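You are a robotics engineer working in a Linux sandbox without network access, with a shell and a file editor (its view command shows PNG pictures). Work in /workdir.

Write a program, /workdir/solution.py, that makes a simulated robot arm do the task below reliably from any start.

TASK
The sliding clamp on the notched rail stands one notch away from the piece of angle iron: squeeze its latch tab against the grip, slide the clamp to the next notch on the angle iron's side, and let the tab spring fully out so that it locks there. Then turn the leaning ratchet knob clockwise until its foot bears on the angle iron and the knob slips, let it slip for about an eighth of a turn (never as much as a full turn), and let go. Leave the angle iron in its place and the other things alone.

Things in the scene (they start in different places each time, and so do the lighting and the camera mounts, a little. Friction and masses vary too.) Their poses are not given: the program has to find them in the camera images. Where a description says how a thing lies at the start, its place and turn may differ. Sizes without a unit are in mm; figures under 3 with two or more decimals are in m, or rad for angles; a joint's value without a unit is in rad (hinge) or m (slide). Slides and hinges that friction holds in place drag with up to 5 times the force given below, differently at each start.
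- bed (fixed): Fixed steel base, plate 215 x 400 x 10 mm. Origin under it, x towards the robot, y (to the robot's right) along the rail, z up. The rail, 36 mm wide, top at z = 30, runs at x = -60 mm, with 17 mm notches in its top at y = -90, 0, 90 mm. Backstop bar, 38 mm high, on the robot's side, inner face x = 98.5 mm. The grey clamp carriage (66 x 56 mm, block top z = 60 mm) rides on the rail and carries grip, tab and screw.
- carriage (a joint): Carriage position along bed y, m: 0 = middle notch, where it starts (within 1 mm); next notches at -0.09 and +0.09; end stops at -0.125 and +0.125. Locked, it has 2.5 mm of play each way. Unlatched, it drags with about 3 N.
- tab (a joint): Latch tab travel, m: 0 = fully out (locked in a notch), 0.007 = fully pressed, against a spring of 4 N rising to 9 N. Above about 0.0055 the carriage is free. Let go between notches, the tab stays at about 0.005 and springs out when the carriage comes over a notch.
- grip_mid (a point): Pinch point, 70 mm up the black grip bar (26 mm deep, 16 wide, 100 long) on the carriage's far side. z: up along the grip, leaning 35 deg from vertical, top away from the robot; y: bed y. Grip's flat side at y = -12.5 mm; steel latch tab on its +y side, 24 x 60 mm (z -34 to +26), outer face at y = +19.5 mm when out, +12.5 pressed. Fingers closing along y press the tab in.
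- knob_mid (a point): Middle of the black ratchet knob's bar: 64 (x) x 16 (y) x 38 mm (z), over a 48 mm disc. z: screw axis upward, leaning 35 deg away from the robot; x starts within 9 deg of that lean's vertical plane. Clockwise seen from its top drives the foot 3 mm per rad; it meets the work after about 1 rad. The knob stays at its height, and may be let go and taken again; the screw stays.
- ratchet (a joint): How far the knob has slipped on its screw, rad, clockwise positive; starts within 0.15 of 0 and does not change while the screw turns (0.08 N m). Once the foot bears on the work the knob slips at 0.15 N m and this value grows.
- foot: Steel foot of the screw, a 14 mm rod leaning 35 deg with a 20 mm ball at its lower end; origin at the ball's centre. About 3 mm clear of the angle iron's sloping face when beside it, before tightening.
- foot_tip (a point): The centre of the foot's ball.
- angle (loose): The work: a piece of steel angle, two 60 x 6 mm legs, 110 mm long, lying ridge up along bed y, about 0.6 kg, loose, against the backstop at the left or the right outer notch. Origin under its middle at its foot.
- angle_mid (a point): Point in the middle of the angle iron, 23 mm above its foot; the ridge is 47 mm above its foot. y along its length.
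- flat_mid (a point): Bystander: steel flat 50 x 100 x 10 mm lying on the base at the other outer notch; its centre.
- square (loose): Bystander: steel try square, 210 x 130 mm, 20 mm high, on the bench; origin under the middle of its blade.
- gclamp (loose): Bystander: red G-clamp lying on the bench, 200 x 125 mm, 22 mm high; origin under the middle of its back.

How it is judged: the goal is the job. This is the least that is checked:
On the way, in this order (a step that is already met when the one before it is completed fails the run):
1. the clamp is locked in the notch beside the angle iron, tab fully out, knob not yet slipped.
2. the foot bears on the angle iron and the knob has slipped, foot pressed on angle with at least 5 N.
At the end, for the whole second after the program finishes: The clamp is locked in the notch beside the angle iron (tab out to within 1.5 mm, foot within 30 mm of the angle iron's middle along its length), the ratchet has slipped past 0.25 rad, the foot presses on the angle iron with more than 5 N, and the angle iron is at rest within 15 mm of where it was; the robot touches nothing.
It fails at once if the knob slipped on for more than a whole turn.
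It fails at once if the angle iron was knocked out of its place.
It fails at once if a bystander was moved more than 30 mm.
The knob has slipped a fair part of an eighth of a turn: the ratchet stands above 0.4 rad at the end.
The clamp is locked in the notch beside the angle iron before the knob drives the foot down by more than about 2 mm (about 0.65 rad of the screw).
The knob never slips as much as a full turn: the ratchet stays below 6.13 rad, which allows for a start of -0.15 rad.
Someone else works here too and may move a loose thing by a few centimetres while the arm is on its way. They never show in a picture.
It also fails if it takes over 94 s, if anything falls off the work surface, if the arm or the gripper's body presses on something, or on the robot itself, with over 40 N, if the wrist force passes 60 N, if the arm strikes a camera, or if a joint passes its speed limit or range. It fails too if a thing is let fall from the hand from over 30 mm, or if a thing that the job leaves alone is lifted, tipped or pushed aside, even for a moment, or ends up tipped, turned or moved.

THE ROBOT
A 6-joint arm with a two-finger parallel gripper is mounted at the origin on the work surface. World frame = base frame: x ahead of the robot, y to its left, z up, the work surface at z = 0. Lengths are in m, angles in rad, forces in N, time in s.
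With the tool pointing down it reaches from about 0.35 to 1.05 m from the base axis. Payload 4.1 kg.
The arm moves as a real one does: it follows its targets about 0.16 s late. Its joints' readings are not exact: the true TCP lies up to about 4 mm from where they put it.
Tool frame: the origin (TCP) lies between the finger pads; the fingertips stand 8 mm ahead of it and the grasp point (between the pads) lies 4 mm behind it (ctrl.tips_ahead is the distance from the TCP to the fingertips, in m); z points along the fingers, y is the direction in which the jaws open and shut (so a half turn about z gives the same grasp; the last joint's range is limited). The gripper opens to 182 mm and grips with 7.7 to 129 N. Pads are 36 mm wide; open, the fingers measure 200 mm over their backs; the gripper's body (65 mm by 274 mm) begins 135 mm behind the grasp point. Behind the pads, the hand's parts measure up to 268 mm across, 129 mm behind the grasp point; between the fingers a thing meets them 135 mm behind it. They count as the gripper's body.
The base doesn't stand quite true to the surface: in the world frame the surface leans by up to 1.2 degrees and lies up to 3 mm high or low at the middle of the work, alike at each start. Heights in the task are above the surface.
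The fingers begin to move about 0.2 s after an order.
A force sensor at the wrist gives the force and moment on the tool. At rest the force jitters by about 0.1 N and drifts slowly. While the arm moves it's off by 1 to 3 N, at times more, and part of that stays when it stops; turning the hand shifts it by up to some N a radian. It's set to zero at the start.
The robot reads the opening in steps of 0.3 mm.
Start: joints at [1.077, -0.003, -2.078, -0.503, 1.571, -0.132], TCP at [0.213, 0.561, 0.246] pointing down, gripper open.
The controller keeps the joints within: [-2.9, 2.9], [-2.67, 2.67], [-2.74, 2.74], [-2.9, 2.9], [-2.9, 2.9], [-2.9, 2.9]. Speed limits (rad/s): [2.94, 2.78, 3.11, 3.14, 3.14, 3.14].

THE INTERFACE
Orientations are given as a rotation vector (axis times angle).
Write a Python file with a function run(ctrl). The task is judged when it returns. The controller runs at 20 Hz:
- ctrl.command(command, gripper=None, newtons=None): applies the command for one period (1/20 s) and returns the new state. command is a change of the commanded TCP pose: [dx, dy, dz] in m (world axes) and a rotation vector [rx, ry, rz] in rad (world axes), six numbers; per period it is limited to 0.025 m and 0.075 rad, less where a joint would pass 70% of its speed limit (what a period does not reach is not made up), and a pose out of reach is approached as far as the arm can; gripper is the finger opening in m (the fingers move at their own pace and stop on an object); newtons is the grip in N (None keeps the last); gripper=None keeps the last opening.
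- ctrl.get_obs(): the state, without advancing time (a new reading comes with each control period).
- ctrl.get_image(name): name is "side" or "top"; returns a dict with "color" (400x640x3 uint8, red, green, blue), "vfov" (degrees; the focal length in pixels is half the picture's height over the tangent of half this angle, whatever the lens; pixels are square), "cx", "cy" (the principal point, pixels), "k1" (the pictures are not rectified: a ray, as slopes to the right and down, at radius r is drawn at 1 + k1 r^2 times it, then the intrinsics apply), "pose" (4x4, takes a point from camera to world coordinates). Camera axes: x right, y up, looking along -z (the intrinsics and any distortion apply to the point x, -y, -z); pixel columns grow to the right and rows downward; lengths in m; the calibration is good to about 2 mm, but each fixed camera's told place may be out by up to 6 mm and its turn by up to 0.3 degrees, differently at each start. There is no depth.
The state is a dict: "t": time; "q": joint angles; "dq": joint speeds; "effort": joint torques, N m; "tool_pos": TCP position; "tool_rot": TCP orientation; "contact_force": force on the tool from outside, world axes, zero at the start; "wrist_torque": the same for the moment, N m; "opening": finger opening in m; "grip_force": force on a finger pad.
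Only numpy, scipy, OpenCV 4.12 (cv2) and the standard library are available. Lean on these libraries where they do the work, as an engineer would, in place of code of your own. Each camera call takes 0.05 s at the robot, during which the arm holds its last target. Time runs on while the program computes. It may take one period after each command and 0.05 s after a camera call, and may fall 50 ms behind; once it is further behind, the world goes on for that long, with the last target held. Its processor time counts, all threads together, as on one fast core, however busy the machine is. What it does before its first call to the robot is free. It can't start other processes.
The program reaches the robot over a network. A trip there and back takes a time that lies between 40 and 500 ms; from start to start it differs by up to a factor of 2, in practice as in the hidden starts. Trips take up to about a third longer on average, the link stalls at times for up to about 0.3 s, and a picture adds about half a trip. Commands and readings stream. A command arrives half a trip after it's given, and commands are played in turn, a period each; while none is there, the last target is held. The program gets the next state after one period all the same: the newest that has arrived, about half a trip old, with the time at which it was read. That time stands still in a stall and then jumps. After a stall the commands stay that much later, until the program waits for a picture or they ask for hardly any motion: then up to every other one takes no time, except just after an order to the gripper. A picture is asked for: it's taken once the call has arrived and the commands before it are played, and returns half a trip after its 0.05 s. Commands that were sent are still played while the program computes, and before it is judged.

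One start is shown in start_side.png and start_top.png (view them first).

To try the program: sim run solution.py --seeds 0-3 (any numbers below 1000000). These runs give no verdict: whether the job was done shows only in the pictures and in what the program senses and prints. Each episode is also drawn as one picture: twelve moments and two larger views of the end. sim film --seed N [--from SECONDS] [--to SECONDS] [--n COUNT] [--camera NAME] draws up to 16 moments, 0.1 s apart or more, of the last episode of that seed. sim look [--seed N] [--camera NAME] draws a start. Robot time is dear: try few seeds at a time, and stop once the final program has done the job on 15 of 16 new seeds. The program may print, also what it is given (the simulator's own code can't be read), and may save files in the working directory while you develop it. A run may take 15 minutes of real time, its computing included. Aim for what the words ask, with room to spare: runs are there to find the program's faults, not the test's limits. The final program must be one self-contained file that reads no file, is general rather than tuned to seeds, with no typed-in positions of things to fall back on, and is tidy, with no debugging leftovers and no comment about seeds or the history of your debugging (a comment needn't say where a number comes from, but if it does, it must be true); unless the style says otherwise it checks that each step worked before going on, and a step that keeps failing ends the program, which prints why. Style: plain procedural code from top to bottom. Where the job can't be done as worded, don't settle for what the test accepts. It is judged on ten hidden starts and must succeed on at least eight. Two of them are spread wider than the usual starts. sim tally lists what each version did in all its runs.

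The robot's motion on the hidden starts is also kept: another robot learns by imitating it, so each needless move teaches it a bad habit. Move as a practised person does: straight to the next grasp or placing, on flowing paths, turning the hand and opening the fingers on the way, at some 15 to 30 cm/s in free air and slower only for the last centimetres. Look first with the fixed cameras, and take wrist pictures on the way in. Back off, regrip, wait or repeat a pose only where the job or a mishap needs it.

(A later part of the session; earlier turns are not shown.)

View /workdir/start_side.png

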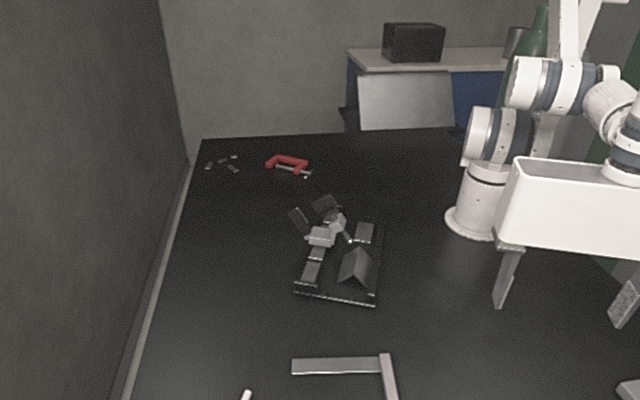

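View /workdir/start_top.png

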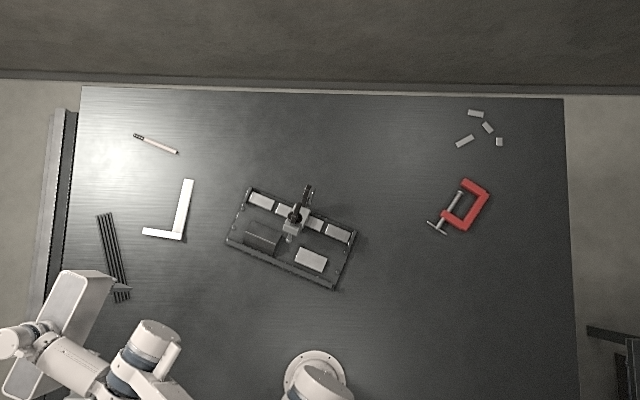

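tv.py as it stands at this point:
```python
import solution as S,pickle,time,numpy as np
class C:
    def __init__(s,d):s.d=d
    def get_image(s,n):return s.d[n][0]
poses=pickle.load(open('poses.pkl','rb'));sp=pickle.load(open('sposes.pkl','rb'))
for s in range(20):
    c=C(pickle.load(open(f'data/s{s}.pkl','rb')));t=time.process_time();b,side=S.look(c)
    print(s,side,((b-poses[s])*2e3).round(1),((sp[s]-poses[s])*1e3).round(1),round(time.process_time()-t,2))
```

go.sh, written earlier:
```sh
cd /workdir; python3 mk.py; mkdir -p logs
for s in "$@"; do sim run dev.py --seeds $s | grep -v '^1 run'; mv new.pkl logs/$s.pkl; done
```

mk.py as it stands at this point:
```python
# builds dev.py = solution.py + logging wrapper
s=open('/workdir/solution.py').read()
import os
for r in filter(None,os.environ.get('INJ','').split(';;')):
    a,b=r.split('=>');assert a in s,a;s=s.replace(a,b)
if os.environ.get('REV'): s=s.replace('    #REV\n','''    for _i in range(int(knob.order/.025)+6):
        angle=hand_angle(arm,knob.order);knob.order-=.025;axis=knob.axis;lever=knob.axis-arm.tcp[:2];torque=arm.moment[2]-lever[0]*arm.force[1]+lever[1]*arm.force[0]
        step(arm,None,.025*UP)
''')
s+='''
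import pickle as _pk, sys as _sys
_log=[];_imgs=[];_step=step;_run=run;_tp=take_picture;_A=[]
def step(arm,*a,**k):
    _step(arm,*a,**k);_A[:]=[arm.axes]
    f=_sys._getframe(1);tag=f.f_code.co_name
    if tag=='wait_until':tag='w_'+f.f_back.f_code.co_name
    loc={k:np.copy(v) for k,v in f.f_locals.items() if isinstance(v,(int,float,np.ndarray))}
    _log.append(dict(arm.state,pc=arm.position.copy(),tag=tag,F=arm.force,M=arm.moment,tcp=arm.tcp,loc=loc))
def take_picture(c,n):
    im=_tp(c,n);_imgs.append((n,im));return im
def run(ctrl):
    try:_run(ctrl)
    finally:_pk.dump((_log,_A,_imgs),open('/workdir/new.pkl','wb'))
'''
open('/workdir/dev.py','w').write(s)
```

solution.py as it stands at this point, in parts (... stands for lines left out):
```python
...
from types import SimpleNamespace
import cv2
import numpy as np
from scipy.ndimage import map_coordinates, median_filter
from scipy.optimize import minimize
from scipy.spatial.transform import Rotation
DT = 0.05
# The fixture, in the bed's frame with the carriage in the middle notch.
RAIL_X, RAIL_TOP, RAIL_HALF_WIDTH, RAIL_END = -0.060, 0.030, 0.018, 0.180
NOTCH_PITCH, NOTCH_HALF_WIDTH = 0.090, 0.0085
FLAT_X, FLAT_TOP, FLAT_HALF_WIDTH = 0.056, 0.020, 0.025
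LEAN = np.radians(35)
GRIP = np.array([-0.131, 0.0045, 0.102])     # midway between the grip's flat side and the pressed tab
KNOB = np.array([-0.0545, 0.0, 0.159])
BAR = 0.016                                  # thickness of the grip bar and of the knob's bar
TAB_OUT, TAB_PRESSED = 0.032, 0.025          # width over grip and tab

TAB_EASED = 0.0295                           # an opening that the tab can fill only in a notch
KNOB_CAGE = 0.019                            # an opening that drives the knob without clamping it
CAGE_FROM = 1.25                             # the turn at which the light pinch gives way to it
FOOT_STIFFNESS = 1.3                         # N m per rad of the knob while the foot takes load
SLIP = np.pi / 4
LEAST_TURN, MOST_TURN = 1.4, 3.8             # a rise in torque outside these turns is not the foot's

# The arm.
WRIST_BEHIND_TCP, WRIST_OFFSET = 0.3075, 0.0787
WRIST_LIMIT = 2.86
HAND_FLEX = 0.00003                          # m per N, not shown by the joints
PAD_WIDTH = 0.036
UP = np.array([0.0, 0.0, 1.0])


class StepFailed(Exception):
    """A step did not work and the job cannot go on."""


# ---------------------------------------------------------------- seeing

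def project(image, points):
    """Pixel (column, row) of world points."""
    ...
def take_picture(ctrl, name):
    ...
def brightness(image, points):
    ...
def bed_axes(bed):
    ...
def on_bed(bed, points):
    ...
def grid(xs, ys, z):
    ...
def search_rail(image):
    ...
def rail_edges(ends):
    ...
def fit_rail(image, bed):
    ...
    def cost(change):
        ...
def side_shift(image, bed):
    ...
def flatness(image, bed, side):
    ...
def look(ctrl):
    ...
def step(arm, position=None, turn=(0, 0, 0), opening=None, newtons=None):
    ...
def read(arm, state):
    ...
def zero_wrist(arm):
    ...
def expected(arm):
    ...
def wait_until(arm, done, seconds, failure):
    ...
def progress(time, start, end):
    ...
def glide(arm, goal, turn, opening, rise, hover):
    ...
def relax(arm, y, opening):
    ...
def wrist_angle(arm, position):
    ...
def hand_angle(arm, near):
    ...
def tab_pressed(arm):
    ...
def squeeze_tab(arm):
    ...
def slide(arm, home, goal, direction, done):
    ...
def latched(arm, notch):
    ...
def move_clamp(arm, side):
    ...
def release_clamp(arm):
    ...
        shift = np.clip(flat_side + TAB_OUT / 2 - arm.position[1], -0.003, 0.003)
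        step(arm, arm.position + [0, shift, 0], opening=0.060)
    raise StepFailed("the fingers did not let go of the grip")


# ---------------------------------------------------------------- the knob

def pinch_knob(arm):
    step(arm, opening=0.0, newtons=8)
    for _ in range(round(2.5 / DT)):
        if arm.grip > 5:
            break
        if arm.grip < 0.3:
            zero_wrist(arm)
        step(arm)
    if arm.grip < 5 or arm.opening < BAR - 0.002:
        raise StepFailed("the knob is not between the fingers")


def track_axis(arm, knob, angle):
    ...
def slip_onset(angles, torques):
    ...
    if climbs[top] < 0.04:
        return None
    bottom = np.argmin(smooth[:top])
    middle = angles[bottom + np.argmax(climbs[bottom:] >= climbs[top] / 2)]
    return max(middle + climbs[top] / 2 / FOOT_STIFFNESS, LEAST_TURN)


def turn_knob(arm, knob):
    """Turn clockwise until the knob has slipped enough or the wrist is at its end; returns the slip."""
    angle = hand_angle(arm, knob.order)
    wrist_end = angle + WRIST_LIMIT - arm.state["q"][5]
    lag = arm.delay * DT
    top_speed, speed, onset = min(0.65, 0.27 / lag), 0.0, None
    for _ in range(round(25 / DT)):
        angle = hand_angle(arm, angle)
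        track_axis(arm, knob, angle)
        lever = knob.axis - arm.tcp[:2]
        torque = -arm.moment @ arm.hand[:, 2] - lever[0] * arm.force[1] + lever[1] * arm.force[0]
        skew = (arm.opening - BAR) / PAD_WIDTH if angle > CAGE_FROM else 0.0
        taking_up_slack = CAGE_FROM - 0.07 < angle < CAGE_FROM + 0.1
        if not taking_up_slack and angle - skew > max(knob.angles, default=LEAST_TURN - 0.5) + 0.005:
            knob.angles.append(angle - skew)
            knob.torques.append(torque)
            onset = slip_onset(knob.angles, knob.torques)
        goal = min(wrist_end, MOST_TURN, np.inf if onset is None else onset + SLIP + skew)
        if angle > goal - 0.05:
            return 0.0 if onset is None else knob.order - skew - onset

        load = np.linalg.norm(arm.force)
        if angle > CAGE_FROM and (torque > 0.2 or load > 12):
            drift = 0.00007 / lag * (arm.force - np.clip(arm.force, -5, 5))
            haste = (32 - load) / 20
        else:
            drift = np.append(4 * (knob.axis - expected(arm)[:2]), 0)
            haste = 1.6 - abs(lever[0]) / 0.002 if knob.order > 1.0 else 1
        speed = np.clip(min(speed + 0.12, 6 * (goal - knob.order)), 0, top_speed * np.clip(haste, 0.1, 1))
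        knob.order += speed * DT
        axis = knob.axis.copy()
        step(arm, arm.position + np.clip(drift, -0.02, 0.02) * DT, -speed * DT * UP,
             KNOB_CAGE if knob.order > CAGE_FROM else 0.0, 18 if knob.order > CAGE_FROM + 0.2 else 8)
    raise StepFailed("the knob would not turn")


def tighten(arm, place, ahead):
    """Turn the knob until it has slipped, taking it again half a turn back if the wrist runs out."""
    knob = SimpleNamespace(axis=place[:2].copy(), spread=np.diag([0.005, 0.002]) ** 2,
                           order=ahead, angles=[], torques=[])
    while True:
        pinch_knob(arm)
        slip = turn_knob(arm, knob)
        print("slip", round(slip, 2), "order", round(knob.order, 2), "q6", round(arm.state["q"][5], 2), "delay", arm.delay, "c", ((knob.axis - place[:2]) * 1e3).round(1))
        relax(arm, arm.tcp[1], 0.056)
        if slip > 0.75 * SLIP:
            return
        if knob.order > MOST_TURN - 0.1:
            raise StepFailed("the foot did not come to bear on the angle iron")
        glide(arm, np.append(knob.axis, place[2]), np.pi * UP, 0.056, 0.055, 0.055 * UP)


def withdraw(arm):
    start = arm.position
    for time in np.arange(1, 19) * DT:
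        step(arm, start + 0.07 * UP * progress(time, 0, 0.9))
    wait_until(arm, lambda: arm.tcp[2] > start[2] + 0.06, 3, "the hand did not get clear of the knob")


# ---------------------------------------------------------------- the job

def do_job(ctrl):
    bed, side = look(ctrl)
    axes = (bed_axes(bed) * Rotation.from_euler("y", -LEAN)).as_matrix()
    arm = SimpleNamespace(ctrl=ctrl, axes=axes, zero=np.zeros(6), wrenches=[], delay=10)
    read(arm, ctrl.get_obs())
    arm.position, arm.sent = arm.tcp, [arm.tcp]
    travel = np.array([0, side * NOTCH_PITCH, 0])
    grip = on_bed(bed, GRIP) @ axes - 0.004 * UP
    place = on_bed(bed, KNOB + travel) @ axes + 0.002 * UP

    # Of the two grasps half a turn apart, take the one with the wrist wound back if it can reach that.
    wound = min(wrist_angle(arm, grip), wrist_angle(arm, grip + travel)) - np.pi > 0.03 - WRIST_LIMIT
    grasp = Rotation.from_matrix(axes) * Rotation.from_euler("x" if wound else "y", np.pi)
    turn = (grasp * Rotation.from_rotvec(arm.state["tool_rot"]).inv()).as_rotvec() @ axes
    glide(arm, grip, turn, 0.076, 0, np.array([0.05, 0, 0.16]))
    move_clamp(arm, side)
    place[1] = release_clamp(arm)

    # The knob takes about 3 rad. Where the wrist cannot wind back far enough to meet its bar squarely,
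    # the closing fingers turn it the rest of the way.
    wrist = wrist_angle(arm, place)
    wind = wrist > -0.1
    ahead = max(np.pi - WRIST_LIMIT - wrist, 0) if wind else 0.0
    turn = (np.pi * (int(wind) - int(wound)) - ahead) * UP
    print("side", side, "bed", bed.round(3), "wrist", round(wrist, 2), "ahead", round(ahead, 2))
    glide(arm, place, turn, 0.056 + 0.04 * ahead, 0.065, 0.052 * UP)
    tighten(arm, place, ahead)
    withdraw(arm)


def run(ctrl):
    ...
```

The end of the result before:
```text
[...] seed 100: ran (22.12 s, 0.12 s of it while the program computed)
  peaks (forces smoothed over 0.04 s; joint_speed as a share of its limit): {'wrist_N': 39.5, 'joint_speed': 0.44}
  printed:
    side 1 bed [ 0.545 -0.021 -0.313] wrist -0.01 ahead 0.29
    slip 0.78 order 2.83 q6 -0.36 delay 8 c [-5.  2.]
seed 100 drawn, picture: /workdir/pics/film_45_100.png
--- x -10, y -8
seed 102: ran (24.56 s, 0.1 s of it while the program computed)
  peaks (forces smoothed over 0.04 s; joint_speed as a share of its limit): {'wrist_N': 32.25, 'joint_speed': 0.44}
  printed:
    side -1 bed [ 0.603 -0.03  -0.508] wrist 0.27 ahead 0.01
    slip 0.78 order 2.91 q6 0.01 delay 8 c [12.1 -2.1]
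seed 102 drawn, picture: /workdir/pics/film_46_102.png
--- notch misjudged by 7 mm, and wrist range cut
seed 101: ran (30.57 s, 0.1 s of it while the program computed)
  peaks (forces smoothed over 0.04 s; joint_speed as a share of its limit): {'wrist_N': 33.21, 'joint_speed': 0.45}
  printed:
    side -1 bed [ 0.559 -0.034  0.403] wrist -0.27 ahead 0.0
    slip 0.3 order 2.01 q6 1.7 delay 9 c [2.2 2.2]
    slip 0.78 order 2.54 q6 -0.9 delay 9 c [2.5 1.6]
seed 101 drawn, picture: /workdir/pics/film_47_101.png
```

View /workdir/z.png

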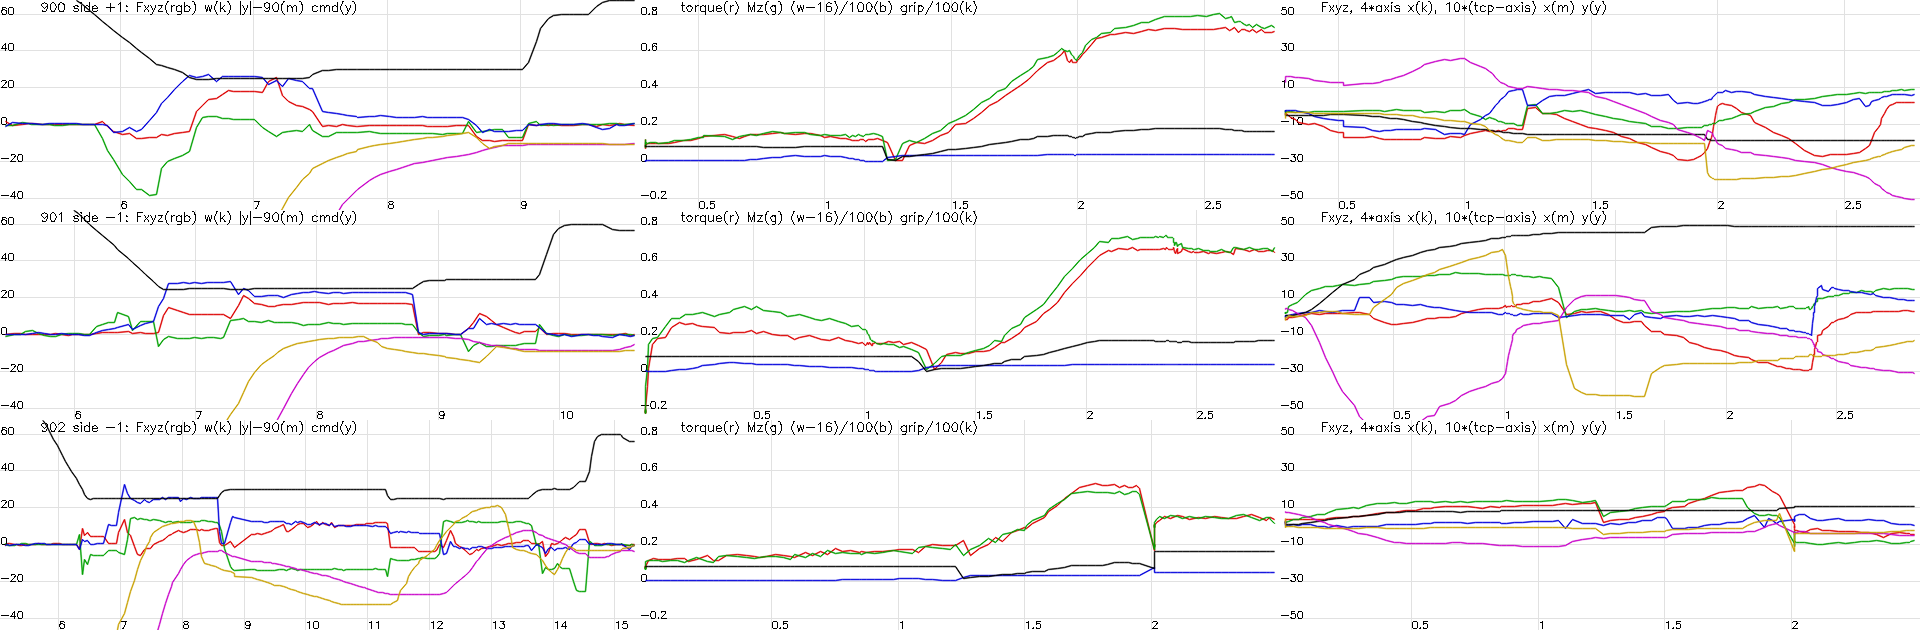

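```bash
cd /workdir; python3 - <<'E'
import re
s=open('solution.py').read()
def rep(a,b):
    global s
    assert s.count(a)==1,(a,s.count(a))
    s=s.replace(a,b)
def between(a,b,new):
    global s
    i=s.index(a);j=s.index(b,i);s=s[:i]+new+s[j:]
s=re.sub(r' *print\("s(ide|lip)".*\n','',s)
between("BAR = 0.016","class StepFailed",'''BAR = 0.016                                  # thickness of the grip bar and of the knob's bar
TAB_OUT, TAB_PRESSED = 0.032, 0.025          # width over grip and tab
FOOT_STIFFNESS = 1.3                         # N m per rad of the knob while the foot takes load

# The arm.
WRIST_BEHIND_TCP, WRIST_OFFSET = 0.3075, 0.0787   # back along the fingers; sideways from the arm's plane
WRIST_LIMIT = 2.86
HAND_FLEX = 0.00003                          # m per N, not shown by the joints
PAD_WIDTH = 0.036

# The way of working.
TAB_EASED = 0.0295                           # an opening that the tab can fill only in a notch
KNOB_CAGE = 0.019                            # an opening that drives the knob without clamping it
CAGE_FROM = 1.25                             # the turn at which the light pinch gives way to that opening
LEAST_TURN, MOST_TURN = 1.4, 3.8             # the knob is not taken to slip before, nor turned beyond
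SLIP = np.pi / 4
UP = np.array([0.0, 0.0, 1.0])


''')
between("def turn_knob","def withdraw",'''def turn_knob(arm, knob):
    """Turn clockwise until the knob has slipped enough or may be turned no further; returns the slip.

    A light pinch finds the screw's axis while the knob runs free. The fingers then open a little, so that
    the hand can settle on that axis before the load comes; under load it gives way to any side force.
    """
    angle = hand_angle(arm, knob.order)
    last_angle = min(angle + WRIST_LIMIT - arm.state["q"][5], MOST_TURN)
    lag = arm.delay * DT
    top_speed, speed, onset = min(0.65, 0.27 / lag), 0.0, None
    for _ in range(round(25 / DT)):
        angle = hand_angle(arm, angle)
        track_axis(arm, knob, angle)
        lever = knob.axis - arm.tcp[:2]
        torque = -arm.moment @ arm.hand[:, 2] - lever[0] * arm.force[1] + lever[1] * arm.force[0]
        skew = (arm.opening - BAR) / PAD_WIDTH if angle > CAGE_FROM else 0.0    # the bar trails the hand
        taking_up_slack = CAGE_FROM - 0.07 < angle < CAGE_FROM + 0.1
        if not taking_up_slack and angle - skew > max(knob.angles, default=LEAST_TURN - 0.5) + 0.005:
            knob.angles.append(angle - skew)
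            knob.torques.append(torque)
            onset = slip_onset(knob.angles, knob.torques)
        goal = last_angle if onset is None else min(last_angle, onset + SLIP + skew)
        if angle > goal - 0.05:
            return 0.0 if onset is None else knob.order - skew - onset

        load = np.linalg.norm(arm.force)
        if angle > CAGE_FROM and (torque > 0.2 or load > 12):
            drift = 0.00007 / lag * (arm.force - np.clip(arm.force, -5, 5))
            haste = (32 - load) / 20
        else:
            drift = np.append(4 * (knob.axis - expected(arm)[:2]), 0)
            haste = 1.6 - abs(lever[0]) / 0.002 if knob.order > 1.0 else 1
        speed = np.clip(min(speed + 0.12, 6 * (goal - knob.order)), 0, top_speed * np.clip(haste, 0.1, 1))
        knob.order += speed * DT
        step(arm, arm.position + np.clip(drift, -0.02, 0.02) * DT, -speed * DT * UP,
             opening=KNOB_CAGE if knob.order > CAGE_FROM else 0.0,
             newtons=18 if knob.order > CAGE_FROM + 0.2 else 8)
    raise StepFailed("the knob would not turn")


def tighten(arm, place, ahead):
    """Turn the knob until it has slipped, taking it again half a turn back if the wrist runs out."""
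    knob = SimpleNamespace(axis=place[:2].copy(), spread=np.diag([0.005, 0.002]) ** 2,
                           order=ahead, angles=[], torques=[])
    while True:
        pinch_knob(arm)
        slip = turn_knob(arm, knob)
        relax(arm, arm.tcp[1], 0.056)
        if slip > 0.75 * SLIP:
            print(f"Knob turned {knob.order:.2f} rad, the last {slip:.2f} slipping, "
                  f"after a rise of {np.ptp(knob.torques):.2f} N m.")
            return
        if knob.order > MOST_TURN - 0.1:
            raise StepFailed("the knob was not felt to slip: the foot may have missed the angle iron")
        glide(arm, np.append(knob.axis, place[2]), np.pi * UP, opening=0.056, rise=0.055, hover=0.055 * UP)


''')
rep("glide(arm, grip, turn, 0.076, 0, np.array([0.05, 0, 0.16]))","glide(arm, grip, turn, opening=0.076, rise=0, hover=np.array([0.05, 0, 0.16]))")
rep("glide(arm, place, turn, 0.056 + 0.04 * ahead, 0.065, 0.052 * UP)","glide(arm, place, turn, opening=0.056 + 0.04 * ahead, rise=0.065, hover=0.052 * UP)")
rep("    place[1] = release_clamp(arm)\n","    place[1] = release_clamp(arm)\n    print(f\"Clamp latched in the {'right' if side > 0 else 'left'} notch.\")\n")
rep("def pinch_knob(arm):\n",'def pinch_knob(arm):\n    """Close lightly on the knob\'s bar, zeroing the wrist sensor just before the pads touch."""\n')
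rep("        if arm.grip > 5:\n            break","        if arm.grip > 5 and arm.opening > BAR - 0.002:\n            return")
rep('''    if arm.grip < 5 or arm.opening < BAR - 0.002:
        raise StepFailed("the knob is not between the fingers")''','''    raise StepFailed("the knob is not between the fingers")''')
open('solution.py','w').write(s)
s=open('mk.py').read()
s=s.replace("    _log.append(","    if 'torque' in loc and 'knob' in f.f_locals:loc['axis']=f.f_locals['knob'].axis.copy()\n    _log.append(")
open('mk.py','w').write(s)
E
cat solution.py; awk 'length>115' solution.py
```

```text
"""Slide the rail clamp to the notch beside the angle iron, lock it, and tighten its ratchet knob.

The two cameras place the bed to some millimetres; the fingers feel out the rest.
"Lean axes" are the bed's axes tilted with the grip and screw: x across, y along the rail, z up the screw.
"""
from types import SimpleNamespace

import cv2
import numpy as np
from scipy.ndimage import map_coordinates, median_filter
from scipy.optimize import minimize
from scipy.spatial.transform import Rotation

DT = 0.05

# The fixture, in the bed's frame with the carriage in the middle notch.
RAIL_X, RAIL_TOP, RAIL_HALF_WIDTH, RAIL_END = -0.060, 0.030, 0.018, 0.180
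NOTCH_PITCH, NOTCH_HALF_WIDTH = 0.090, 0.0085
FLAT_X, FLAT_TOP, FLAT_HALF_WIDTH = 0.056, 0.020, 0.025
LEAN = np.radians(35)
GRIP = np.array([-0.131, 0.0045, 0.102])     # midway between the grip's flat side and the pressed tab
KNOB = np.array([-0.0545, 0.0, 0.159])
BAR = 0.016                                  # thickness of the grip bar and of the knob's bar
TAB_OUT, TAB_PRESSED = 0.032, 0.025          # width over grip and tab
FOOT_STIFFNESS = 1.3                         # N m per rad of the knob while the foot takes load

# The arm.
WRIST_BEHIND_TCP, WRIST_OFFSET = 0.3075, 0.0787   # back along the fingers; sideways from the arm's plane
WRIST_LIMIT = 2.86
HAND_FLEX = 0.00003                          # m per N, not shown by the joints
PAD_WIDTH = 0.036

# The way of working.
TAB_EASED = 0.0295                           # an opening that the tab can fill only in a notch
KNOB_CAGE = 0.019                            # an opening that drives the knob without clamping it
CAGE_FROM = 1.25                             # the turn at which the light pinch gives way to that opening
LEAST_TURN, MOST_TURN = 1.4, 3.8             # the knob is not taken to slip before, nor turned beyond
SLIP = np.pi / 4
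UP = np.array([0.0, 0.0, 1.0])


class StepFailed(Exception):
    """A step did not work and the job cannot go on."""


# ---------------------------------------------------------------- seeing

def project(image, points):
    """Pixel (column, row) of world points."""
    local = (points - image["pose"][:3, 3]) @ image["pose"][:3, :3]
    slopes = local[..., :2] * [1, -1] / -local[..., 2:]
    slopes *= 1 + image["k1"] * np.sum(slopes ** 2, axis=-1, keepdims=True)
    focal = image["color"].shape[0] / 2 / np.tan(np.radians(image["vfov"]) / 2)
    return slopes * focal + [image["cx"], image["cy"]]


def take_picture(ctrl, name):
    image = dict(ctrl.get_image(name))
    image["grey"] = cv2.cvtColor(image["color"], cv2.COLOR_RGB2GRAY).astype(np.float32)
    return image


def brightness(image, points):
    pixels = project(image, points)
    return map_coordinates(image["grey"], [pixels[..., 1], pixels[..., 0]], order=1, mode="nearest")


def bed_axes(bed):
    """A bed pose is (x, y, turn); at turn 0 its x axis points along world -x."""
    return Rotation.from_euler("z", bed[2] + np.pi)


def on_bed(bed, points):
    return points @ bed_axes(bed).as_matrix().T + [bed[0], bed[1], 0]


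def grid(xs, ys, z):
    return np.stack(np.meshgrid(xs, ys, [z], indexing="ij"), axis=-1)[:, :, 0]


def search_rail(image):
    """Rough bed pose: where a plan view best shows the rail's four bright lands."""
    cell = 0.005
    plan = grid(np.arange(0.2, 1.0, cell), np.arange(-0.55, 0.55, cell), RAIL_TOP)
    view = np.log(brightness(image, plan) + 10)
    u, v = np.mgrid[-40:41, -40:41] * cell
    best_score, best_bed = -np.inf, None
    for turn in np.radians(np.arange(-80, 81, 4)):
        across = abs(u * np.cos(turn) + v * np.sin(turn))
        along = abs(v * np.cos(turn) - u * np.sin(turn))
        around = (across < 0.032) & (along > 0.035) & (along < RAIL_END + 0.008)
        lands = around & (across < RAIL_HALF_WIDTH) & (along < RAIL_END) \
            & (abs(along - NOTCH_PITCH) > NOTCH_HALF_WIDTH)
        around &= ~lands
        score = cv2.filter2D(view, -1, (lands / lands.sum() - around / around.sum()).astype(np.float32))
        _, peak, _, (column, row) = cv2.minMaxLoc(score)
        if peak > best_score:
            origin = plan[row, column, :2] + RAIL_X * np.array([np.cos(turn), np.sin(turn)])
            best_score, best_bed = peak, np.append(origin, turn)
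    return best_bed, best_score


def rail_edges(ends):
    """Points just inside and just outside the edges of the lands on these ends (-1, +1) of the rail."""
    points, outward = [], []
    for end in ends:
        for edge in (-1, 1):
            for y in np.r_[0.045:0.078:0.003, 0.103:0.165:0.003]:
                points.append([RAIL_X + edge * RAIL_HALF_WIDTH, end * y, RAIL_TOP])
                outward.append([edge, 0, 0])
            for x in np.linspace(-0.014, 0.014, 14):
                points.append([RAIL_X + x, end * NOTCH_PITCH + edge * NOTCH_HALF_WIDTH, RAIL_TOP])
                outward.append([0, -edge, 0])
    return np.array(points) + np.multiply.outer([-0.0025, 0.0025], outward)


def fit_rail(image, bed):
    """Refine the bed pose on the edges of the rail's lands."""
    edges, unit = rail_edges((-1, 1)), np.array([0.001, 0.001, 0.01])

    def cost(change):
        inside, outside = brightness(image, on_bed(bed + change * unit, edges))
        return np.mean(outside - inside)

    fit = minimize(cost, np.zeros(3), method="Nelder-Mead",
                   options={"initial_simplex": 2 * np.eye(4, 3), "xatol": 0.03, "fatol": 0.03})
    return bed + fit.x * unit


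def side_shift(image, bed):
    """How far from this pose the side camera sees the rail's near end; zero if it does not see it well."""
    offsets = np.linspace(-0.024, 0.024, 33)
    shifts = grid(offsets, offsets, 0).reshape(-1, 1, 3)
    inside, outside = np.log(brightness(image, on_bed(bed, rail_edges((-1,)))[:, None] + shifts) + 5)
    contrast = np.mean(inside - outside, axis=1)
    return shifts[np.argmax(contrast), 0] if contrast.max() > 0.2 else np.zeros(3)


def flatness(image, bed, side):
    """How clearly both long edges of the bright flat show at the outer notch on this side."""
    xs = FLAT_X + np.arange(-45, 46) * 0.001
    patch = grid(xs, side * NOTCH_PITCH + np.linspace(-0.025, 0.025, 15), FLAT_TOP)
    profile = np.log(np.median(brightness(image, on_bed(bed, patch)), axis=1) + 10)
    half = round(FLAT_HALF_WIDTH * 1000)
    return max(min(profile[mid - half + 5] - profile[mid - half - 5],
                   profile[mid + half - 5] - profile[mid + half + 5]) for mid in range(35, 56))


def look(ctrl):
    """The bed's pose, and the side (+1 or -1 along bed y) where the angle iron lies."""
    for _ in range(3):
        image = take_picture(ctrl, "top")
        bed, score = search_rail(image)
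        bed = fit_rail(image, bed)
        lead = flatness(image, bed, -1) - flatness(image, bed, 1)
        if score > 0.3 and abs(lead) > 0.1:
            # Each camera's told pose is some millimetres out, so take the mean of the two.
            return bed + side_shift(take_picture(ctrl, "side"), bed) / 2, int(np.sign(lead))
    raise StepFailed("the top camera does not show the rail and which side the angle iron is on")


# ---------------------------------------------------------------- moving

def step(arm, position=None, turn=(0, 0, 0), opening=None, newtons=None):
    """Send one period's target position and change of turn, both in lean axes."""
    position = arm.position if position is None else np.array(position)
    command = np.r_[arm.axes @ (position - arm.position), arm.axes @ turn]
    arm.position = position
    arm.sent.append(position)
    read(arm, arm.ctrl.command(command, opening, newtons))


def read(arm, state):
    """Keep the newest state, in lean axes and with the wrist sensor's zero taken off."""
    arm.state = state
    arm.tcp = state["tool_pos"] @ arm.axes
    arm.hand = arm.axes.T @ Rotation.from_rotvec(state["tool_rot"]).as_matrix()
    wrench = np.r_[state["contact_force"] @ arm.axes, state["wrist_torque"] @ arm.axes]
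    arm.wrenches.append(wrench)
    arm.force, arm.moment = np.split(wrench - arm.zero, 2)
    arm.opening, arm.grip = state["opening"], state["grip_force"]


def zero_wrist(arm):
    arm.zero = np.mean(arm.wrenches[-5:-1], axis=0)


def expected(arm):
    """Where the hand will be once it has answered the commands that are under way."""
    return arm.tcp + arm.position - arm.sent[-1 - arm.delay]


def wait_until(arm, done, seconds, failure):
    for _ in range(round(seconds / DT)):
        if done():
            return
        step(arm)
    raise StepFailed(failure)


def progress(time, start, end):
    """From 0 at start to 1 at end, speeding up and slowing down over at most 0.7 s each."""
    ramp = min(0.7, (end - start) / 2)
    run_up, run_out = np.clip([time - start, time - end + ramp], 0, ramp)
    cruise = np.clip(time - start - ramp, 0, end - start - 2 * ramp)
    wave = ramp / np.pi * (np.sin(np.pi * run_out / ramp) - np.sin(np.pi * run_up / ramp))
    return ((run_up + run_out + wave) / 2 + cruise) / (end - start - ramp)


def glide(arm, goal, turn, opening, rise, hover):
    """One flowing move: rise up the lean, cross to goal + hover while turning, and come down on the goal.

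    On a fast stretch it also times how many periods the arm's answer comes after a command.
    """
    start = arm.position
    across = goal + hover - rise * UP - start
    set_off = 0.3 if rise else 0.0
    crossed = set_off + 0.7 + max(np.linalg.norm(across) / 0.28, np.linalg.norm(turn) / 1.4)
    end = crossed + 0.3 + 3 * np.linalg.norm(hover)
    turned, delays = 0.0, []
    for time in np.arange(DT, end + DT, DT):
        share = progress(time, set_off, crossed)
        height = rise * UP * progress(time, 0, 0.7) - hover * progress(time, crossed - 0.6, end)
        step(arm, start + share * across + height, (share - turned) * turn, opening)
        turned = share
        if np.linalg.norm(arm.force) > 30:
            raise StepFailed("the hand ran into something")
        if np.linalg.norm(arm.sent[-1] - arm.sent[-2]) > 0.2 * DT:
            delays.append(np.argmin(np.linalg.norm(arm.sent[:-40:-1] - arm.tcp, axis=1)))
    if len(delays) > 20:
        arm.delay = int(np.median(delays))


def relax(arm, y, opening):
    """Open the fingers and bring the target, which has run ahead of the hand against friction, to y."""
    x, start, z = arm.position
    for time in np.arange(1, 7) * DT:
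        step(arm, [x, start + (y - start) * progress(time, 0, 6 * DT), z], opening=opening)


def wrist_angle(arm, position):
    """The last joint's angle with the fingers down the lean at this position and tool x away from the robot."""
    x, y, _ = arm.axes @ (position + WRIST_BEHIND_TCP * UP)
    arm_turn = np.arctan2(y, x) - np.arcsin(WRIST_OFFSET / np.hypot(x, y))
    bed_turn = np.arctan2(arm.axes[0, 1], -arm.axes[1, 1])
    return np.arctan(np.cos(LEAN) * np.tan(arm_turn - bed_turn))


def hand_angle(arm, near):
    """How far the jaws are turned clockwise from the rail, as the value nearest to a guess."""
    x, y, _ = arm.hand[:, 1]
    return near + (np.arctan2(x, y) - near + np.pi / 2) % np.pi - np.pi / 2


# ---------------------------------------------------------------- the clamp

def tab_pressed(arm):
    return abs(arm.opening - TAB_PRESSED) < 0.0012 and arm.grip > 8


def squeeze_tab(arm):
    """Close gently on grip and tab; returns the y of the pinch's middle, as felt at the first touch."""
    order = untouched = arm.opening
    aim, touch, middle = arm.position[1], None, None
    for _ in range(round(5 / DT)):
        order = max(order - 0.003, 0)
        shift = np.clip(aim - arm.position[1], -0.0015, 0.0015)
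        step(arm, arm.position + [0, shift, 0], opening=order, newtons=20)
        if middle is None and arm.grip < 0.3:
            untouched, touch = arm.opening, None
            zero_wrist(arm)
        elif middle is None:
            # The room to spare when one pad touches is all on the other side; the wrist tells which pad it is.
            touch = touch or (arm.tcp[1], max((untouched + arm.opening) / 2 - TAB_OUT, 0))
            if abs(arm.force[1]) > 2.5 or arm.opening < TAB_OUT:
                y, spare = touch
                aim = middle = y + (np.sign(arm.force[1]) * spare - (TAB_OUT - TAB_PRESSED)) / 2
        elif tab_pressed(arm):
            return middle
        elif arm.grip > 18 and abs(arm.force[1]) > 10:
            aim += np.sign(arm.force[1]) * 0.0005         # a side load binds the latch
    raise StepFailed("the latch tab could not be squeezed")


def slide(arm, home, goal, direction, done):
    """Slide along the rail towards y = goal, and creep on from there; says whether done() came about.

    The joints' friction holds the hand well short of its target, so the way that is left is reckoned from
    where the hand is. Clear of the notch at y = home a firm squeeze would only load the wrist.
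    """
    speed, creep = 0.0, 0.010 if direction > 0 else 0.005
    for _ in range(round(6 / DT)):
        speed = min(speed + 0.015, np.clip(4 * direction * (goal - expected(arm)[1]), creep, 0.12))
        clear = abs(arm.position[1] - home) > 0.035
        step(arm, arm.position + [0, direction * speed * DT, 0],
             opening=TAB_EASED if clear and direction > 0 else 0.0, newtons=13 if clear else 17)
        if done():
            return True
        if direction * (arm.tcp[1] - goal) > 0.012 or abs(arm.force[1]) > 35:
            break
    return False


def latched(arm, notch):
    """Only in a notch does the tab fill the eased opening and load both pads, or the clamp stand firm."""
    weaker_pad = arm.grip - abs(arm.force[1]) / 2
    sprung = TAB_EASED - 0.001 < arm.opening < TAB_OUT and weaker_pad > 2.5
    firm = arm.opening > TAB_OUT and arm.force[1] < -22
    return abs(arm.tcp[1] - notch) < 0.025 and (sprung or firm)


def move_clamp(arm, side):
    """Unlatch the clamp and lock it in the next notch on this side.

    A push on the tab would hold it in, so the last millimetres are always pushed on the grip's flat side.
    """
    home = squeeze_tab(arm)
    notch = home + side * NOTCH_PITCH
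    for beyond in (0.0, 0.008):
        if arm.tcp[1] > notch:
            if not slide(arm, home, notch - beyond - 0.002, -1, lambda: arm.tcp[1] < notch - beyond):
                raise StepFailed("the clamp would not slide")
            relax(arm, arm.tcp[1] + 0.004, TAB_EASED)
        if slide(arm, home, notch + beyond, 1, lambda: latched(arm, notch)):
            return
        step(arm, opening=0.0, newtons=20)
        wait_until(arm, lambda: tab_pressed(arm), 2, "the latch tab could not be squeezed again")
    raise StepFailed("the tab did not spring out at the notch")


def release_clamp(arm):
    """Let the tab fully out and centre the open hand on the grip; returns the carriage's y."""
    flat_side = -np.inf
    for _ in range(round(2 / DT)):
        if arm.grip > 1:
            flat_side = max(flat_side, arm.tcp[1] - arm.opening / 2 + HAND_FLEX * arm.force[1])
        elif arm.opening > TAB_OUT + 0.004:
            return flat_side + BAR / 2
        shift = np.clip(flat_side + TAB_OUT / 2 - arm.position[1], -0.003, 0.003)
        step(arm, arm.position + [0, shift, 0], opening=0.060)
    raise StepFailed("the fingers did not let go of the grip")


# ---------------------------------------------------------------- the knob

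def pinch_knob(arm):
    """Close lightly on the knob's bar, zeroing the wrist sensor just before the pads touch."""
    step(arm, opening=0.0, newtons=8)
    for _ in range(round(2.5 / DT)):
        if arm.grip > 5 and arm.opening > BAR - 0.002:
            return
        if arm.grip < 0.3:
            zero_wrist(arm)
        step(arm)
    raise StepFailed("the knob is not between the fingers")


def track_axis(arm, knob, angle):
    """Refine the screw's place: it lies in the bar's middle plane, which the pads feel as they turn."""
    across = np.array([np.sin(angle), np.cos(angle)])
    push = arm.force[:2] @ across
    one_pad = abs(push) > 1.5 * arm.grip
    caged = knob.order > CAGE_FROM and arm.opening > KNOB_CAGE - 0.002
    if arm.grip < 5 or (one_pad and caged):
        return
    offset = HAND_FLEX * push + one_pad * np.sign(push) * (arm.opening - BAR) / 2
    knob.spread += np.diag([0.0002, 0.0004]) ** 2         # the carriage has play along y
    gain = knob.spread @ across / (across @ knob.spread @ across + 0.001 ** 2)
    knob.axis += gain * ((arm.tcp[:2] - knob.axis) @ across + offset)
    knob.spread -= np.outer(gain, across @ knob.spread)


def slip_onset(angles, torques):
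    """The angle at which the torque stopped climbing, or None while the knob runs free.

    The torque climbs as the foot takes load and stays level once the knob slips. The end of the climb is
    reckoned from its middle and its height, which side loads and the sensor's drift disturb least.
    """
    if len(angles) < 10:
        return None
    smooth = median_filter(torques, 5, mode="mirror")
    climbs = smooth - np.minimum.accumulate(smooth)
    top = np.argmax(climbs)
    if climbs[top] < 0.04:
        return None
    bottom = np.argmin(smooth[:top])
    middle = angles[bottom + np.argmax(climbs[bottom:] >= climbs[top] / 2)]
    return max(middle + climbs[top] / 2 / FOOT_STIFFNESS, LEAST_TURN)


def turn_knob(arm, knob):
    """Turn clockwise until the knob has slipped enough or may be turned no further; returns the slip.

    A light pinch finds the screw's axis while the knob runs free. The fingers then open a little, so that
    the hand can settle on that axis before the load comes; under load it gives way to any side force.
    """
    angle = hand_angle(arm, knob.order)
    last_angle = min(angle + WRIST_LIMIT - arm.state["q"][5], MOST_TURN)
    lag = arm.delay * DT
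    top_speed, speed, onset = min(0.65, 0.27 / lag), 0.0, None
    for _ in range(round(25 / DT)):
        angle = hand_angle(arm, angle)
        track_axis(arm, knob, angle)
        lever = knob.axis - arm.tcp[:2]
        torque = -arm.moment @ arm.hand[:, 2] - lever[0] * arm.force[1] + lever[1] * arm.force[0]
        skew = (arm.opening - BAR) / PAD_WIDTH if angle > CAGE_FROM else 0.0    # the bar trails the hand
        taking_up_slack = CAGE_FROM - 0.07 < angle < CAGE_FROM + 0.1
        if not taking_up_slack and angle - skew > max(knob.angles, default=LEAST_TURN - 0.5) + 0.005:
            knob.angles.append(angle - skew)
            knob.torques.append(torque)
            onset = slip_onset(knob.angles, knob.torques)
        goal = last_angle if onset is None else min(last_angle, onset + SLIP + skew)
        if angle > goal - 0.05:
            return 0.0 if onset is None else knob.order - skew - onset

        load = np.linalg.norm(arm.force)
        if angle > CAGE_FROM and (torque > 0.2 or load > 12):
            drift = 0.00007 / lag * (arm.force - np.clip(arm.force, -5, 5))
            haste = (32 - load) / 20
        else:
            drift = np.append(4 * (knob.axis - expected(arm)[:2]), 0)
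            haste = 1.6 - abs(lever[0]) / 0.002 if knob.order > 1.0 else 1
        speed = np.clip(min(speed + 0.12, 6 * (goal - knob.order)), 0, top_speed * np.clip(haste, 0.1, 1))
        knob.order += speed * DT
        step(arm, arm.position + np.clip(drift, -0.02, 0.02) * DT, -speed * DT * UP,
             opening=KNOB_CAGE if knob.order > CAGE_FROM else 0.0,
             newtons=18 if knob.order > CAGE_FROM + 0.2 else 8)
    raise StepFailed("the knob would not turn")


def tighten(arm, place, ahead):
    """Turn the knob until it has slipped, taking it again half a turn back if the wrist runs out."""
    knob = SimpleNamespace(axis=place[:2].copy(), spread=np.diag([0.005, 0.002]) ** 2,
                           order=ahead, angles=[], torques=[])
    while True:
        pinch_knob(arm)
        slip = turn_knob(arm, knob)
        relax(arm, arm.tcp[1], 0.056)
        if slip > 0.75 * SLIP:
            print(f"Knob turned {knob.order:.2f} rad, the last {slip:.2f} slipping, "
                  f"after a rise of {np.ptp(knob.torques):.2f} N m.")
            return
        if knob.order > MOST_TURN - 0.1:
            raise StepFailed("the knob was not felt to slip: the foot may have missed the angle iron")
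        glide(arm, np.append(knob.axis, place[2]), np.pi * UP, opening=0.056, rise=0.055, hover=0.055 * UP)


def withdraw(arm):
    start = arm.position
    for time in np.arange(1, 19) * DT:
        step(arm, start + 0.07 * UP * progress(time, 0, 0.9))
    wait_until(arm, lambda: arm.tcp[2] > start[2] + 0.06, 3, "the hand did not get clear of the knob")


# ---------------------------------------------------------------- the job

def do_job(ctrl):
    bed, side = look(ctrl)
    axes = (bed_axes(bed) * Rotation.from_euler("y", -LEAN)).as_matrix()
    arm = SimpleNamespace(ctrl=ctrl, axes=axes, zero=np.zeros(6), wrenches=[], delay=10)
    read(arm, ctrl.get_obs())
    arm.position, arm.sent = arm.tcp, [arm.tcp]
    travel = np.array([0, side * NOTCH_PITCH, 0])
    grip = on_bed(bed, GRIP) @ axes - 0.004 * UP
    place = on_bed(bed, KNOB + travel) @ axes + 0.002 * UP

    # Of the two grasps half a turn apart, take the one with the wrist wound back if it can reach that.
    wound = min(wrist_angle(arm, grip), wrist_angle(arm, grip + travel)) - np.pi > 0.03 - WRIST_LIMIT
    grasp = Rotation.from_matrix(axes) * Rotation.from_euler("x" if wound else "y", np.pi)
    turn = (grasp * Rotation.from_rotvec(arm.state["tool_rot"]).inv()).as_rotvec() @ axes
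    glide(arm, grip, turn, opening=0.076, rise=0, hover=np.array([0.05, 0, 0.16]))
    move_clamp(arm, side)
    place[1] = release_clamp(arm)
    print(f"Clamp latched in the {'right' if side > 0 else 'left'} notch.")

    # The knob takes about 3 rad. Where the wrist cannot wind back far enough to meet its bar squarely,
    # the closing fingers turn it the rest of the way.
    wrist = wrist_angle(arm, place)
    wind = wrist > -0.1
    ahead = max(np.pi - WRIST_LIMIT - wrist, 0) if wind else 0.0
    turn = (np.pi * (int(wind) - int(wound)) - ahead) * UP
    glide(arm, place, turn, opening=0.056 + 0.04 * ahead, rise=0.065, hover=0.052 * UP)
    tighten(arm, place, ahead)
    withdraw(arm)


def run(ctrl):
    try:
        do_job(ctrl)
    except StepFailed as reason:
        print("Stopped:", reason)
```

```bash
cd /workdir; cat > tm.py <<'E'
import solution as S,pickle,numpy as np,cv2,glob
ims=[(f,dict(pickle.load(open(f,'rb'))['top'][0])) for f in sorted(glob.glob('data/s*.pkl'))]+[(s,pickle.load(open(f'logs/{s}.pkl','rb'))[2][0][1]) for s in range(100,106)]
orig=cv2.filter2D;out=[]
for f,im in ims:
    im['grey']=cv2.cvtColor(im['color'],cv2.COLOR_RGB2GRAY).astype('f4');maps=[];mm=cv2.minMaxLoc
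    cv2.minMaxLoc=lambda m:(maps.append(m),mm(m))[1]
    S.search_rail(im);cv2.minMaxLoc=mm;M=np.max(maps,0);i=np.unravel_index(M.argmax(),M.shape);b=M.max()
    cv2.circle(M,(int(i[1]),int(i[0])),5,-9,-1);n=M.max();cv2.circle(M,(int(i[1]),int(i[0])),30,-9,-1);out.append((b,n,M.max()))
print(np.round(out,2).T)
E
python3 tm.py; python3 - <<'E'
import pickle,numpy as np
for s in (1,2,8,9,100,101,102,103,104,105):
    log,_,_=pickle.load(open(f'/workdir/logs/{s}.pkl','rb'));i=max(i for i,l in enumerate(log) if l['tag']=='slide')
    print(s,[round(float(l['grip_force']-abs(l['F'][1])/2),1) for l in log[i-12:i+8]])
E
```

```text
[[0.84 0.72 0.68 0.87 0.99 0.7  0.84 0.81 0.93 0.68 0.79 0.64 0.76 0.84
  0.77 0.88 0.65 0.79 1.02 1.02 0.68 0.92 0.73 0.88 0.67 0.71]
 [0.46 0.4  0.33 0.39 0.56 0.42 0.48 0.49 0.52 0.33 0.51 0.36 0.52 0.47
  0.43 0.5  0.34 0.48 0.53 0.55 0.31 0.51 0.38 0.46 0.31 0.34]
 [0.46 0.29 0.27 0.33 0.39 0.42 0.42 0.34 0.39 0.28 0.33 0.36 0.52 0.37
  0.32 0.37 0.34 0.34 0.4  0.53 0.3  0.44 0.3  0.44 0.27 0.33]]
1 [3.7, 3.7, 3.8, 3.9, 4.0, 4.0, 0.3, 0.1, -0.9, -0.1, 0.1, 0.0, 7.4, 5.8, 4.2, 3.7, 3.8, 3.9, 3.9, 3.9]
2 [7.2, 7.2, 7.3, 7.5, 7.6, 2.2, -0.0, -0.3, -0.3, -0.0, -0.2, -0.2, 12.2, 6.2, 6.7, 6.3, 6.3, 6.3, 6.4, 6.3]
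8 [-0.1, 0.1, 0.2, -0.0, -0.0, 0.1, 0.1, 0.1, 0.2, 0.1, 0.0, -0.0, 6.1, 3.2, 3.9, 4.0, 3.9, 4.0, 3.7, 4.0]
9 [0.2, 0.2, -0.1, -0.1, -0.1, -0.1, -0.1, -0.1, 0.0, -0.1, -0.1, 0.3, 5.8, 6.1, 6.1, 6.2, 6.3, 6.2, 6.2, 6.1]
100 [-0.1, -0.1, -0.1, -0.0, 0.0, -0.1, -0.1, 0.1, -0.2, -0.1, -0.1, 0.0, 8.1, 5.9, 6.0, 6.3, 6.3, 6.4, 5.2, 5.2]
101 [6.9, 6.9, 7.1, 7.4, 7.4, -0.6, -0.4, -0.1, -0.4, 0.3, 0.1, 0.1, 6.2, 6.4, 6.1, 6.0, 5.9, 5.9, 2.6, 0.2]
102 [10.2, 10.2, 0.1, -0.5, -0.4, -0.4, -0.1, -0.2, -0.1, -0.1, -0.4, 0.2, 6.0, 6.1, 6.0, 6.2, 6.2, 6.2, 6.1, 6.3]
103 [0.1, 0.1, 0.1, 0.1, 0.2, 0.3, 0.4, 0.5, 0.4, 0.3, 0.4, 0.3, 7.4, 6.3, 6.4, 6.4, 6.3, 5.3, 5.5, 4.7]
104 [0.2, 0.1, 0.2, 0.2, 0.2, 0.2, 0.3, 0.2, 0.2, 0.2, 0.3, 0.0, 5.9, 6.4, 6.6, 6.5, 6.4, 6.4, 6.4, 6.4]
105 [7.2, 7.3, -0.1, 0.2, 0.2, 0.6, -0.1, -0.0, -0.1, 0.1, 0.1, -0.6, 5.8, 6.3, 6.0, 6.0, 6.0, 6.0, 6.1, 6.0]
```

```bash
cd /workdir; python3 - <<'E'
s=open('solution.py').read()
def rep(a,b):
    global s
    assert s.count(a)==1,(a,s.count(a))
    s=s.replace(a,b)
rep("where a plan view best shows the rail's four bright lands.","where a plan view best shows the rail's bright lands on both sides of the carriage.")
rep("np.arange(-80, 81, 4)","np.arange(-75, 76, 5)")
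rep("along = abs(v * np.cos(turn) - u * np.sin(turn))","along = v * np.cos(turn) - u * np.sin(turn)")
rep('''        lands = around & (across < RAIL_HALF_WIDTH) & (along < RAIL_END) \\
            & (abs(along - NOTCH_PITCH) > NOTCH_HALF_WIDTH)
''','''        notch = abs(along - NOTCH_PITCH) < NOTCH_HALF_WIDTH
        lands = around & (across < RAIL_HALF_WIDTH) & (along < RAIL_END) & ~notch
''')
rep('''        score = cv2.filter2D(view, -1, (lands / lands.sum() - around / around.sum()).astype(np.float32))
''','''        one_end = (lands / lands.sum() - around / around.sum()).astype(np.float32)
        score = np.minimum(cv2.filter2D(view, -1, one_end), cv2.filter2D(view, -1, cv2.flip(one_end, -1)))
''')
rep("says whether done() came about.","says whether done() came to hold.")
rep("    speed, creep = 0.0, 0.010 if direction > 0 else 0.005\n","    creep = 0.010 if direction > 0 else 0.005\n    speed, since = 0.0, np.inf\n")
rep('''        if done():
            return True
        if direction''','''        since = min(since, arm.state["t"]) if done() else np.inf
        if arm.state["t"] > since + DT / 2:
            return True
        if direction''')
open('solution.py','w').write(s)
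E
python3 tm.py; python3 tv.py
# development-only check: after the job, feel the tab's width again and push the clamp both ways
cat > inj.txt <<'E'
    withdraw(arm)=>    withdraw(arm)
    g=grip.copy();g[1]=place[1]+.008;k=round(hand_angle(arm,0.)*1e6)/1e6;q=arm.state['q'][5]
    glide(arm,g,k*UP if abs(q-k)<2.8 else (k+np.pi*np.sign(q))*UP,.07,0.01,.08*UP)
    for i in range(20):step(arm)
    zero_wrist(arm);o=.05;P=[]
    for i in range(70):o=max(o-.0005,.0285);step(arm,opening=o,newtons=20);P.append((round(arm.opening*1e3,1),round(arm.grip,1),round(float(arm.grip-abs(arm.force[1])/2),1)))
    print([p for p in P if 29<p[0]<36])
E
INJ="$(cat inj.txt)" bash go.sh 103 105
```

```text
[[0.67 0.58 0.6  0.77 0.87 0.5  0.93 0.7  0.69 0.57 0.77 0.54 0.65 0.64
  0.8  0.79 0.68 0.75 0.98 0.78 0.62 0.72 0.73 0.76 0.7  0.75]
 [0.46 0.3  0.24 0.38 0.48 0.41 0.55 0.39 0.34 0.27 0.49 0.36 0.52 0.37
  0.39 0.48 0.38 0.41 0.57 0.52 0.3  0.44 0.39 0.43 0.28 0.33]
 [0.46 0.24 0.23 0.31 0.29 0.41 0.29 0.27 0.34 0.22 0.18 0.36 0.52 0.37
  0.26 0.3  0.27 0.31 0.29 0.52 0.17 0.44 0.23 0.43 0.16 0.33]]
0 -1 [-0.3  7.6  0.5] [-1.1  4.   0. ] 0.7
1 -1 [ -0.3 -10.1   0.4] [ 0.3 -9.   0. ] 0.7
2 -1 [ 1.1  5.  -1.5] [1. 4. 0.] 0.7
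3 -1 [2.8 7.7 1.6] [1.7 8.  0. ] 0.69
4 -1 [2.9 1.5 1.1] [2.4 1.  0. ] 0.69
5 1 [-2.3 -1.6  2.3] [-2.5 -2.   0. ] 0.69
6 1 [-1.9  7.3  2. ] [-1.8  5.   0. ] 0.7
7 -1 [ 1.4  1.4 -1. ] [1. 1. 0.] 0.7
8 1 [-5.1 -4.3  0.3] [-3.9 -6.   0. ] 0.69
9 1 [-3.6  8.9  2.2] [-3.2  9.   0. ] 0.69
10 -1 [ 5.8  4.7 -0.1] [6.6 6.  0. ] 0.71
11 1 [14.7 -3.   1.2] [13.6 -3.   0. ] 0.72
12 -1 [ 2.9 -4.4  2.1] [ 2.4 -6.   0. ] 0.7
13 -1 [-10.8  -6.8  -0.7] [-10.9  -9.    0. ] 0.69
14 1 [ 4.1 -5.9  0.6] [ 4.5 -6.   0. ] 0.69
15 1 [-3.  -1.1 -0.2] [-1.8 -1.   0. ] 0.71
16 -1 [5.7 2.3 0. ] [6.6 0.  0. ] 0.71
17 1 [ 4.2 -8.7 -0.9] [  4.5 -10.    0. ] 0.7
18 1 [-3.3  4.7  1.4] [-2.5  4.   0. ] 0.7
19 1 [ 2.8 -5.9 -0.5] [ 2.4 -7.   0. ] 0.7
seed 103: ran (28.45 s, 0.36 s of it while the program computed)
  peaks (forces smoothed over 0.04 s; joint_speed as a share of its limit): {'wrist_N': 33.21, 'joint_speed': 0.44}
  printed:
    Clamp latched in the right notch.
    Knob turned 2.92 rad, the last 0.78 slipping, after a rise of 0.51 N m.
    [(35.9, 0.0, -0.1), (35.4, 0.0, -0.0), (34.8, 0.0, -0.0), (34.6, 0.0, -0.1), (33.8, 0.0, -0.0), (33.3, 0.0, -0.0), (33.0, 1.0, -0.2), (32.5, 4.1, -0.2), (32.0, 9.6, 3.2), (31.4, 13.2, 4.8), (31.2, 13.7, 5.3), (30.7, 14.6, 5.6), (30.4, 15.0, 5.4), (29.9, 15.9, 6.0), (29.3, 16.2, 6.4), (29.1, 16.3, 6.7)]
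seed 103 drawn, picture: /workdir/pics/film_48_103.png
seed 105: ran (30.48 s, 0.38 s of it while the program computed)
  peaks (forces smoothed over 0.04 s; joint_speed as a share of its limit): {'wrist_N': 33.09, 'joint_speed': 0.44}
  printed:
    Clamp latched in the left notch.
    Knob turned 2.67 rad, the last 0.78 slipping, after a rise of 0.27 N m.
    [(35.6, 0.0, -0.0), (34.8, 0.0, -0.0), (34.6, 0.0, -0.0), (34.1, 0.0, -0.0), (33.5, 0.0, -0.0), (33.0, 0.0, 0.0), (32.5, 2.0, -0.0), (32.0, 3.8, 1.9), (32.0, 4.1, 2.7), (31.4, 6.8, 5.8), (30.9, 7.0, 6.2), (30.7, 8.1, 6.5), (30.1, 9.0, 6.8), (29.6, 10.0, 7.2), (29.1, 10.7, 7.5)]
seed 105 drawn, picture: /workdir/pics/film_49_105.png
```

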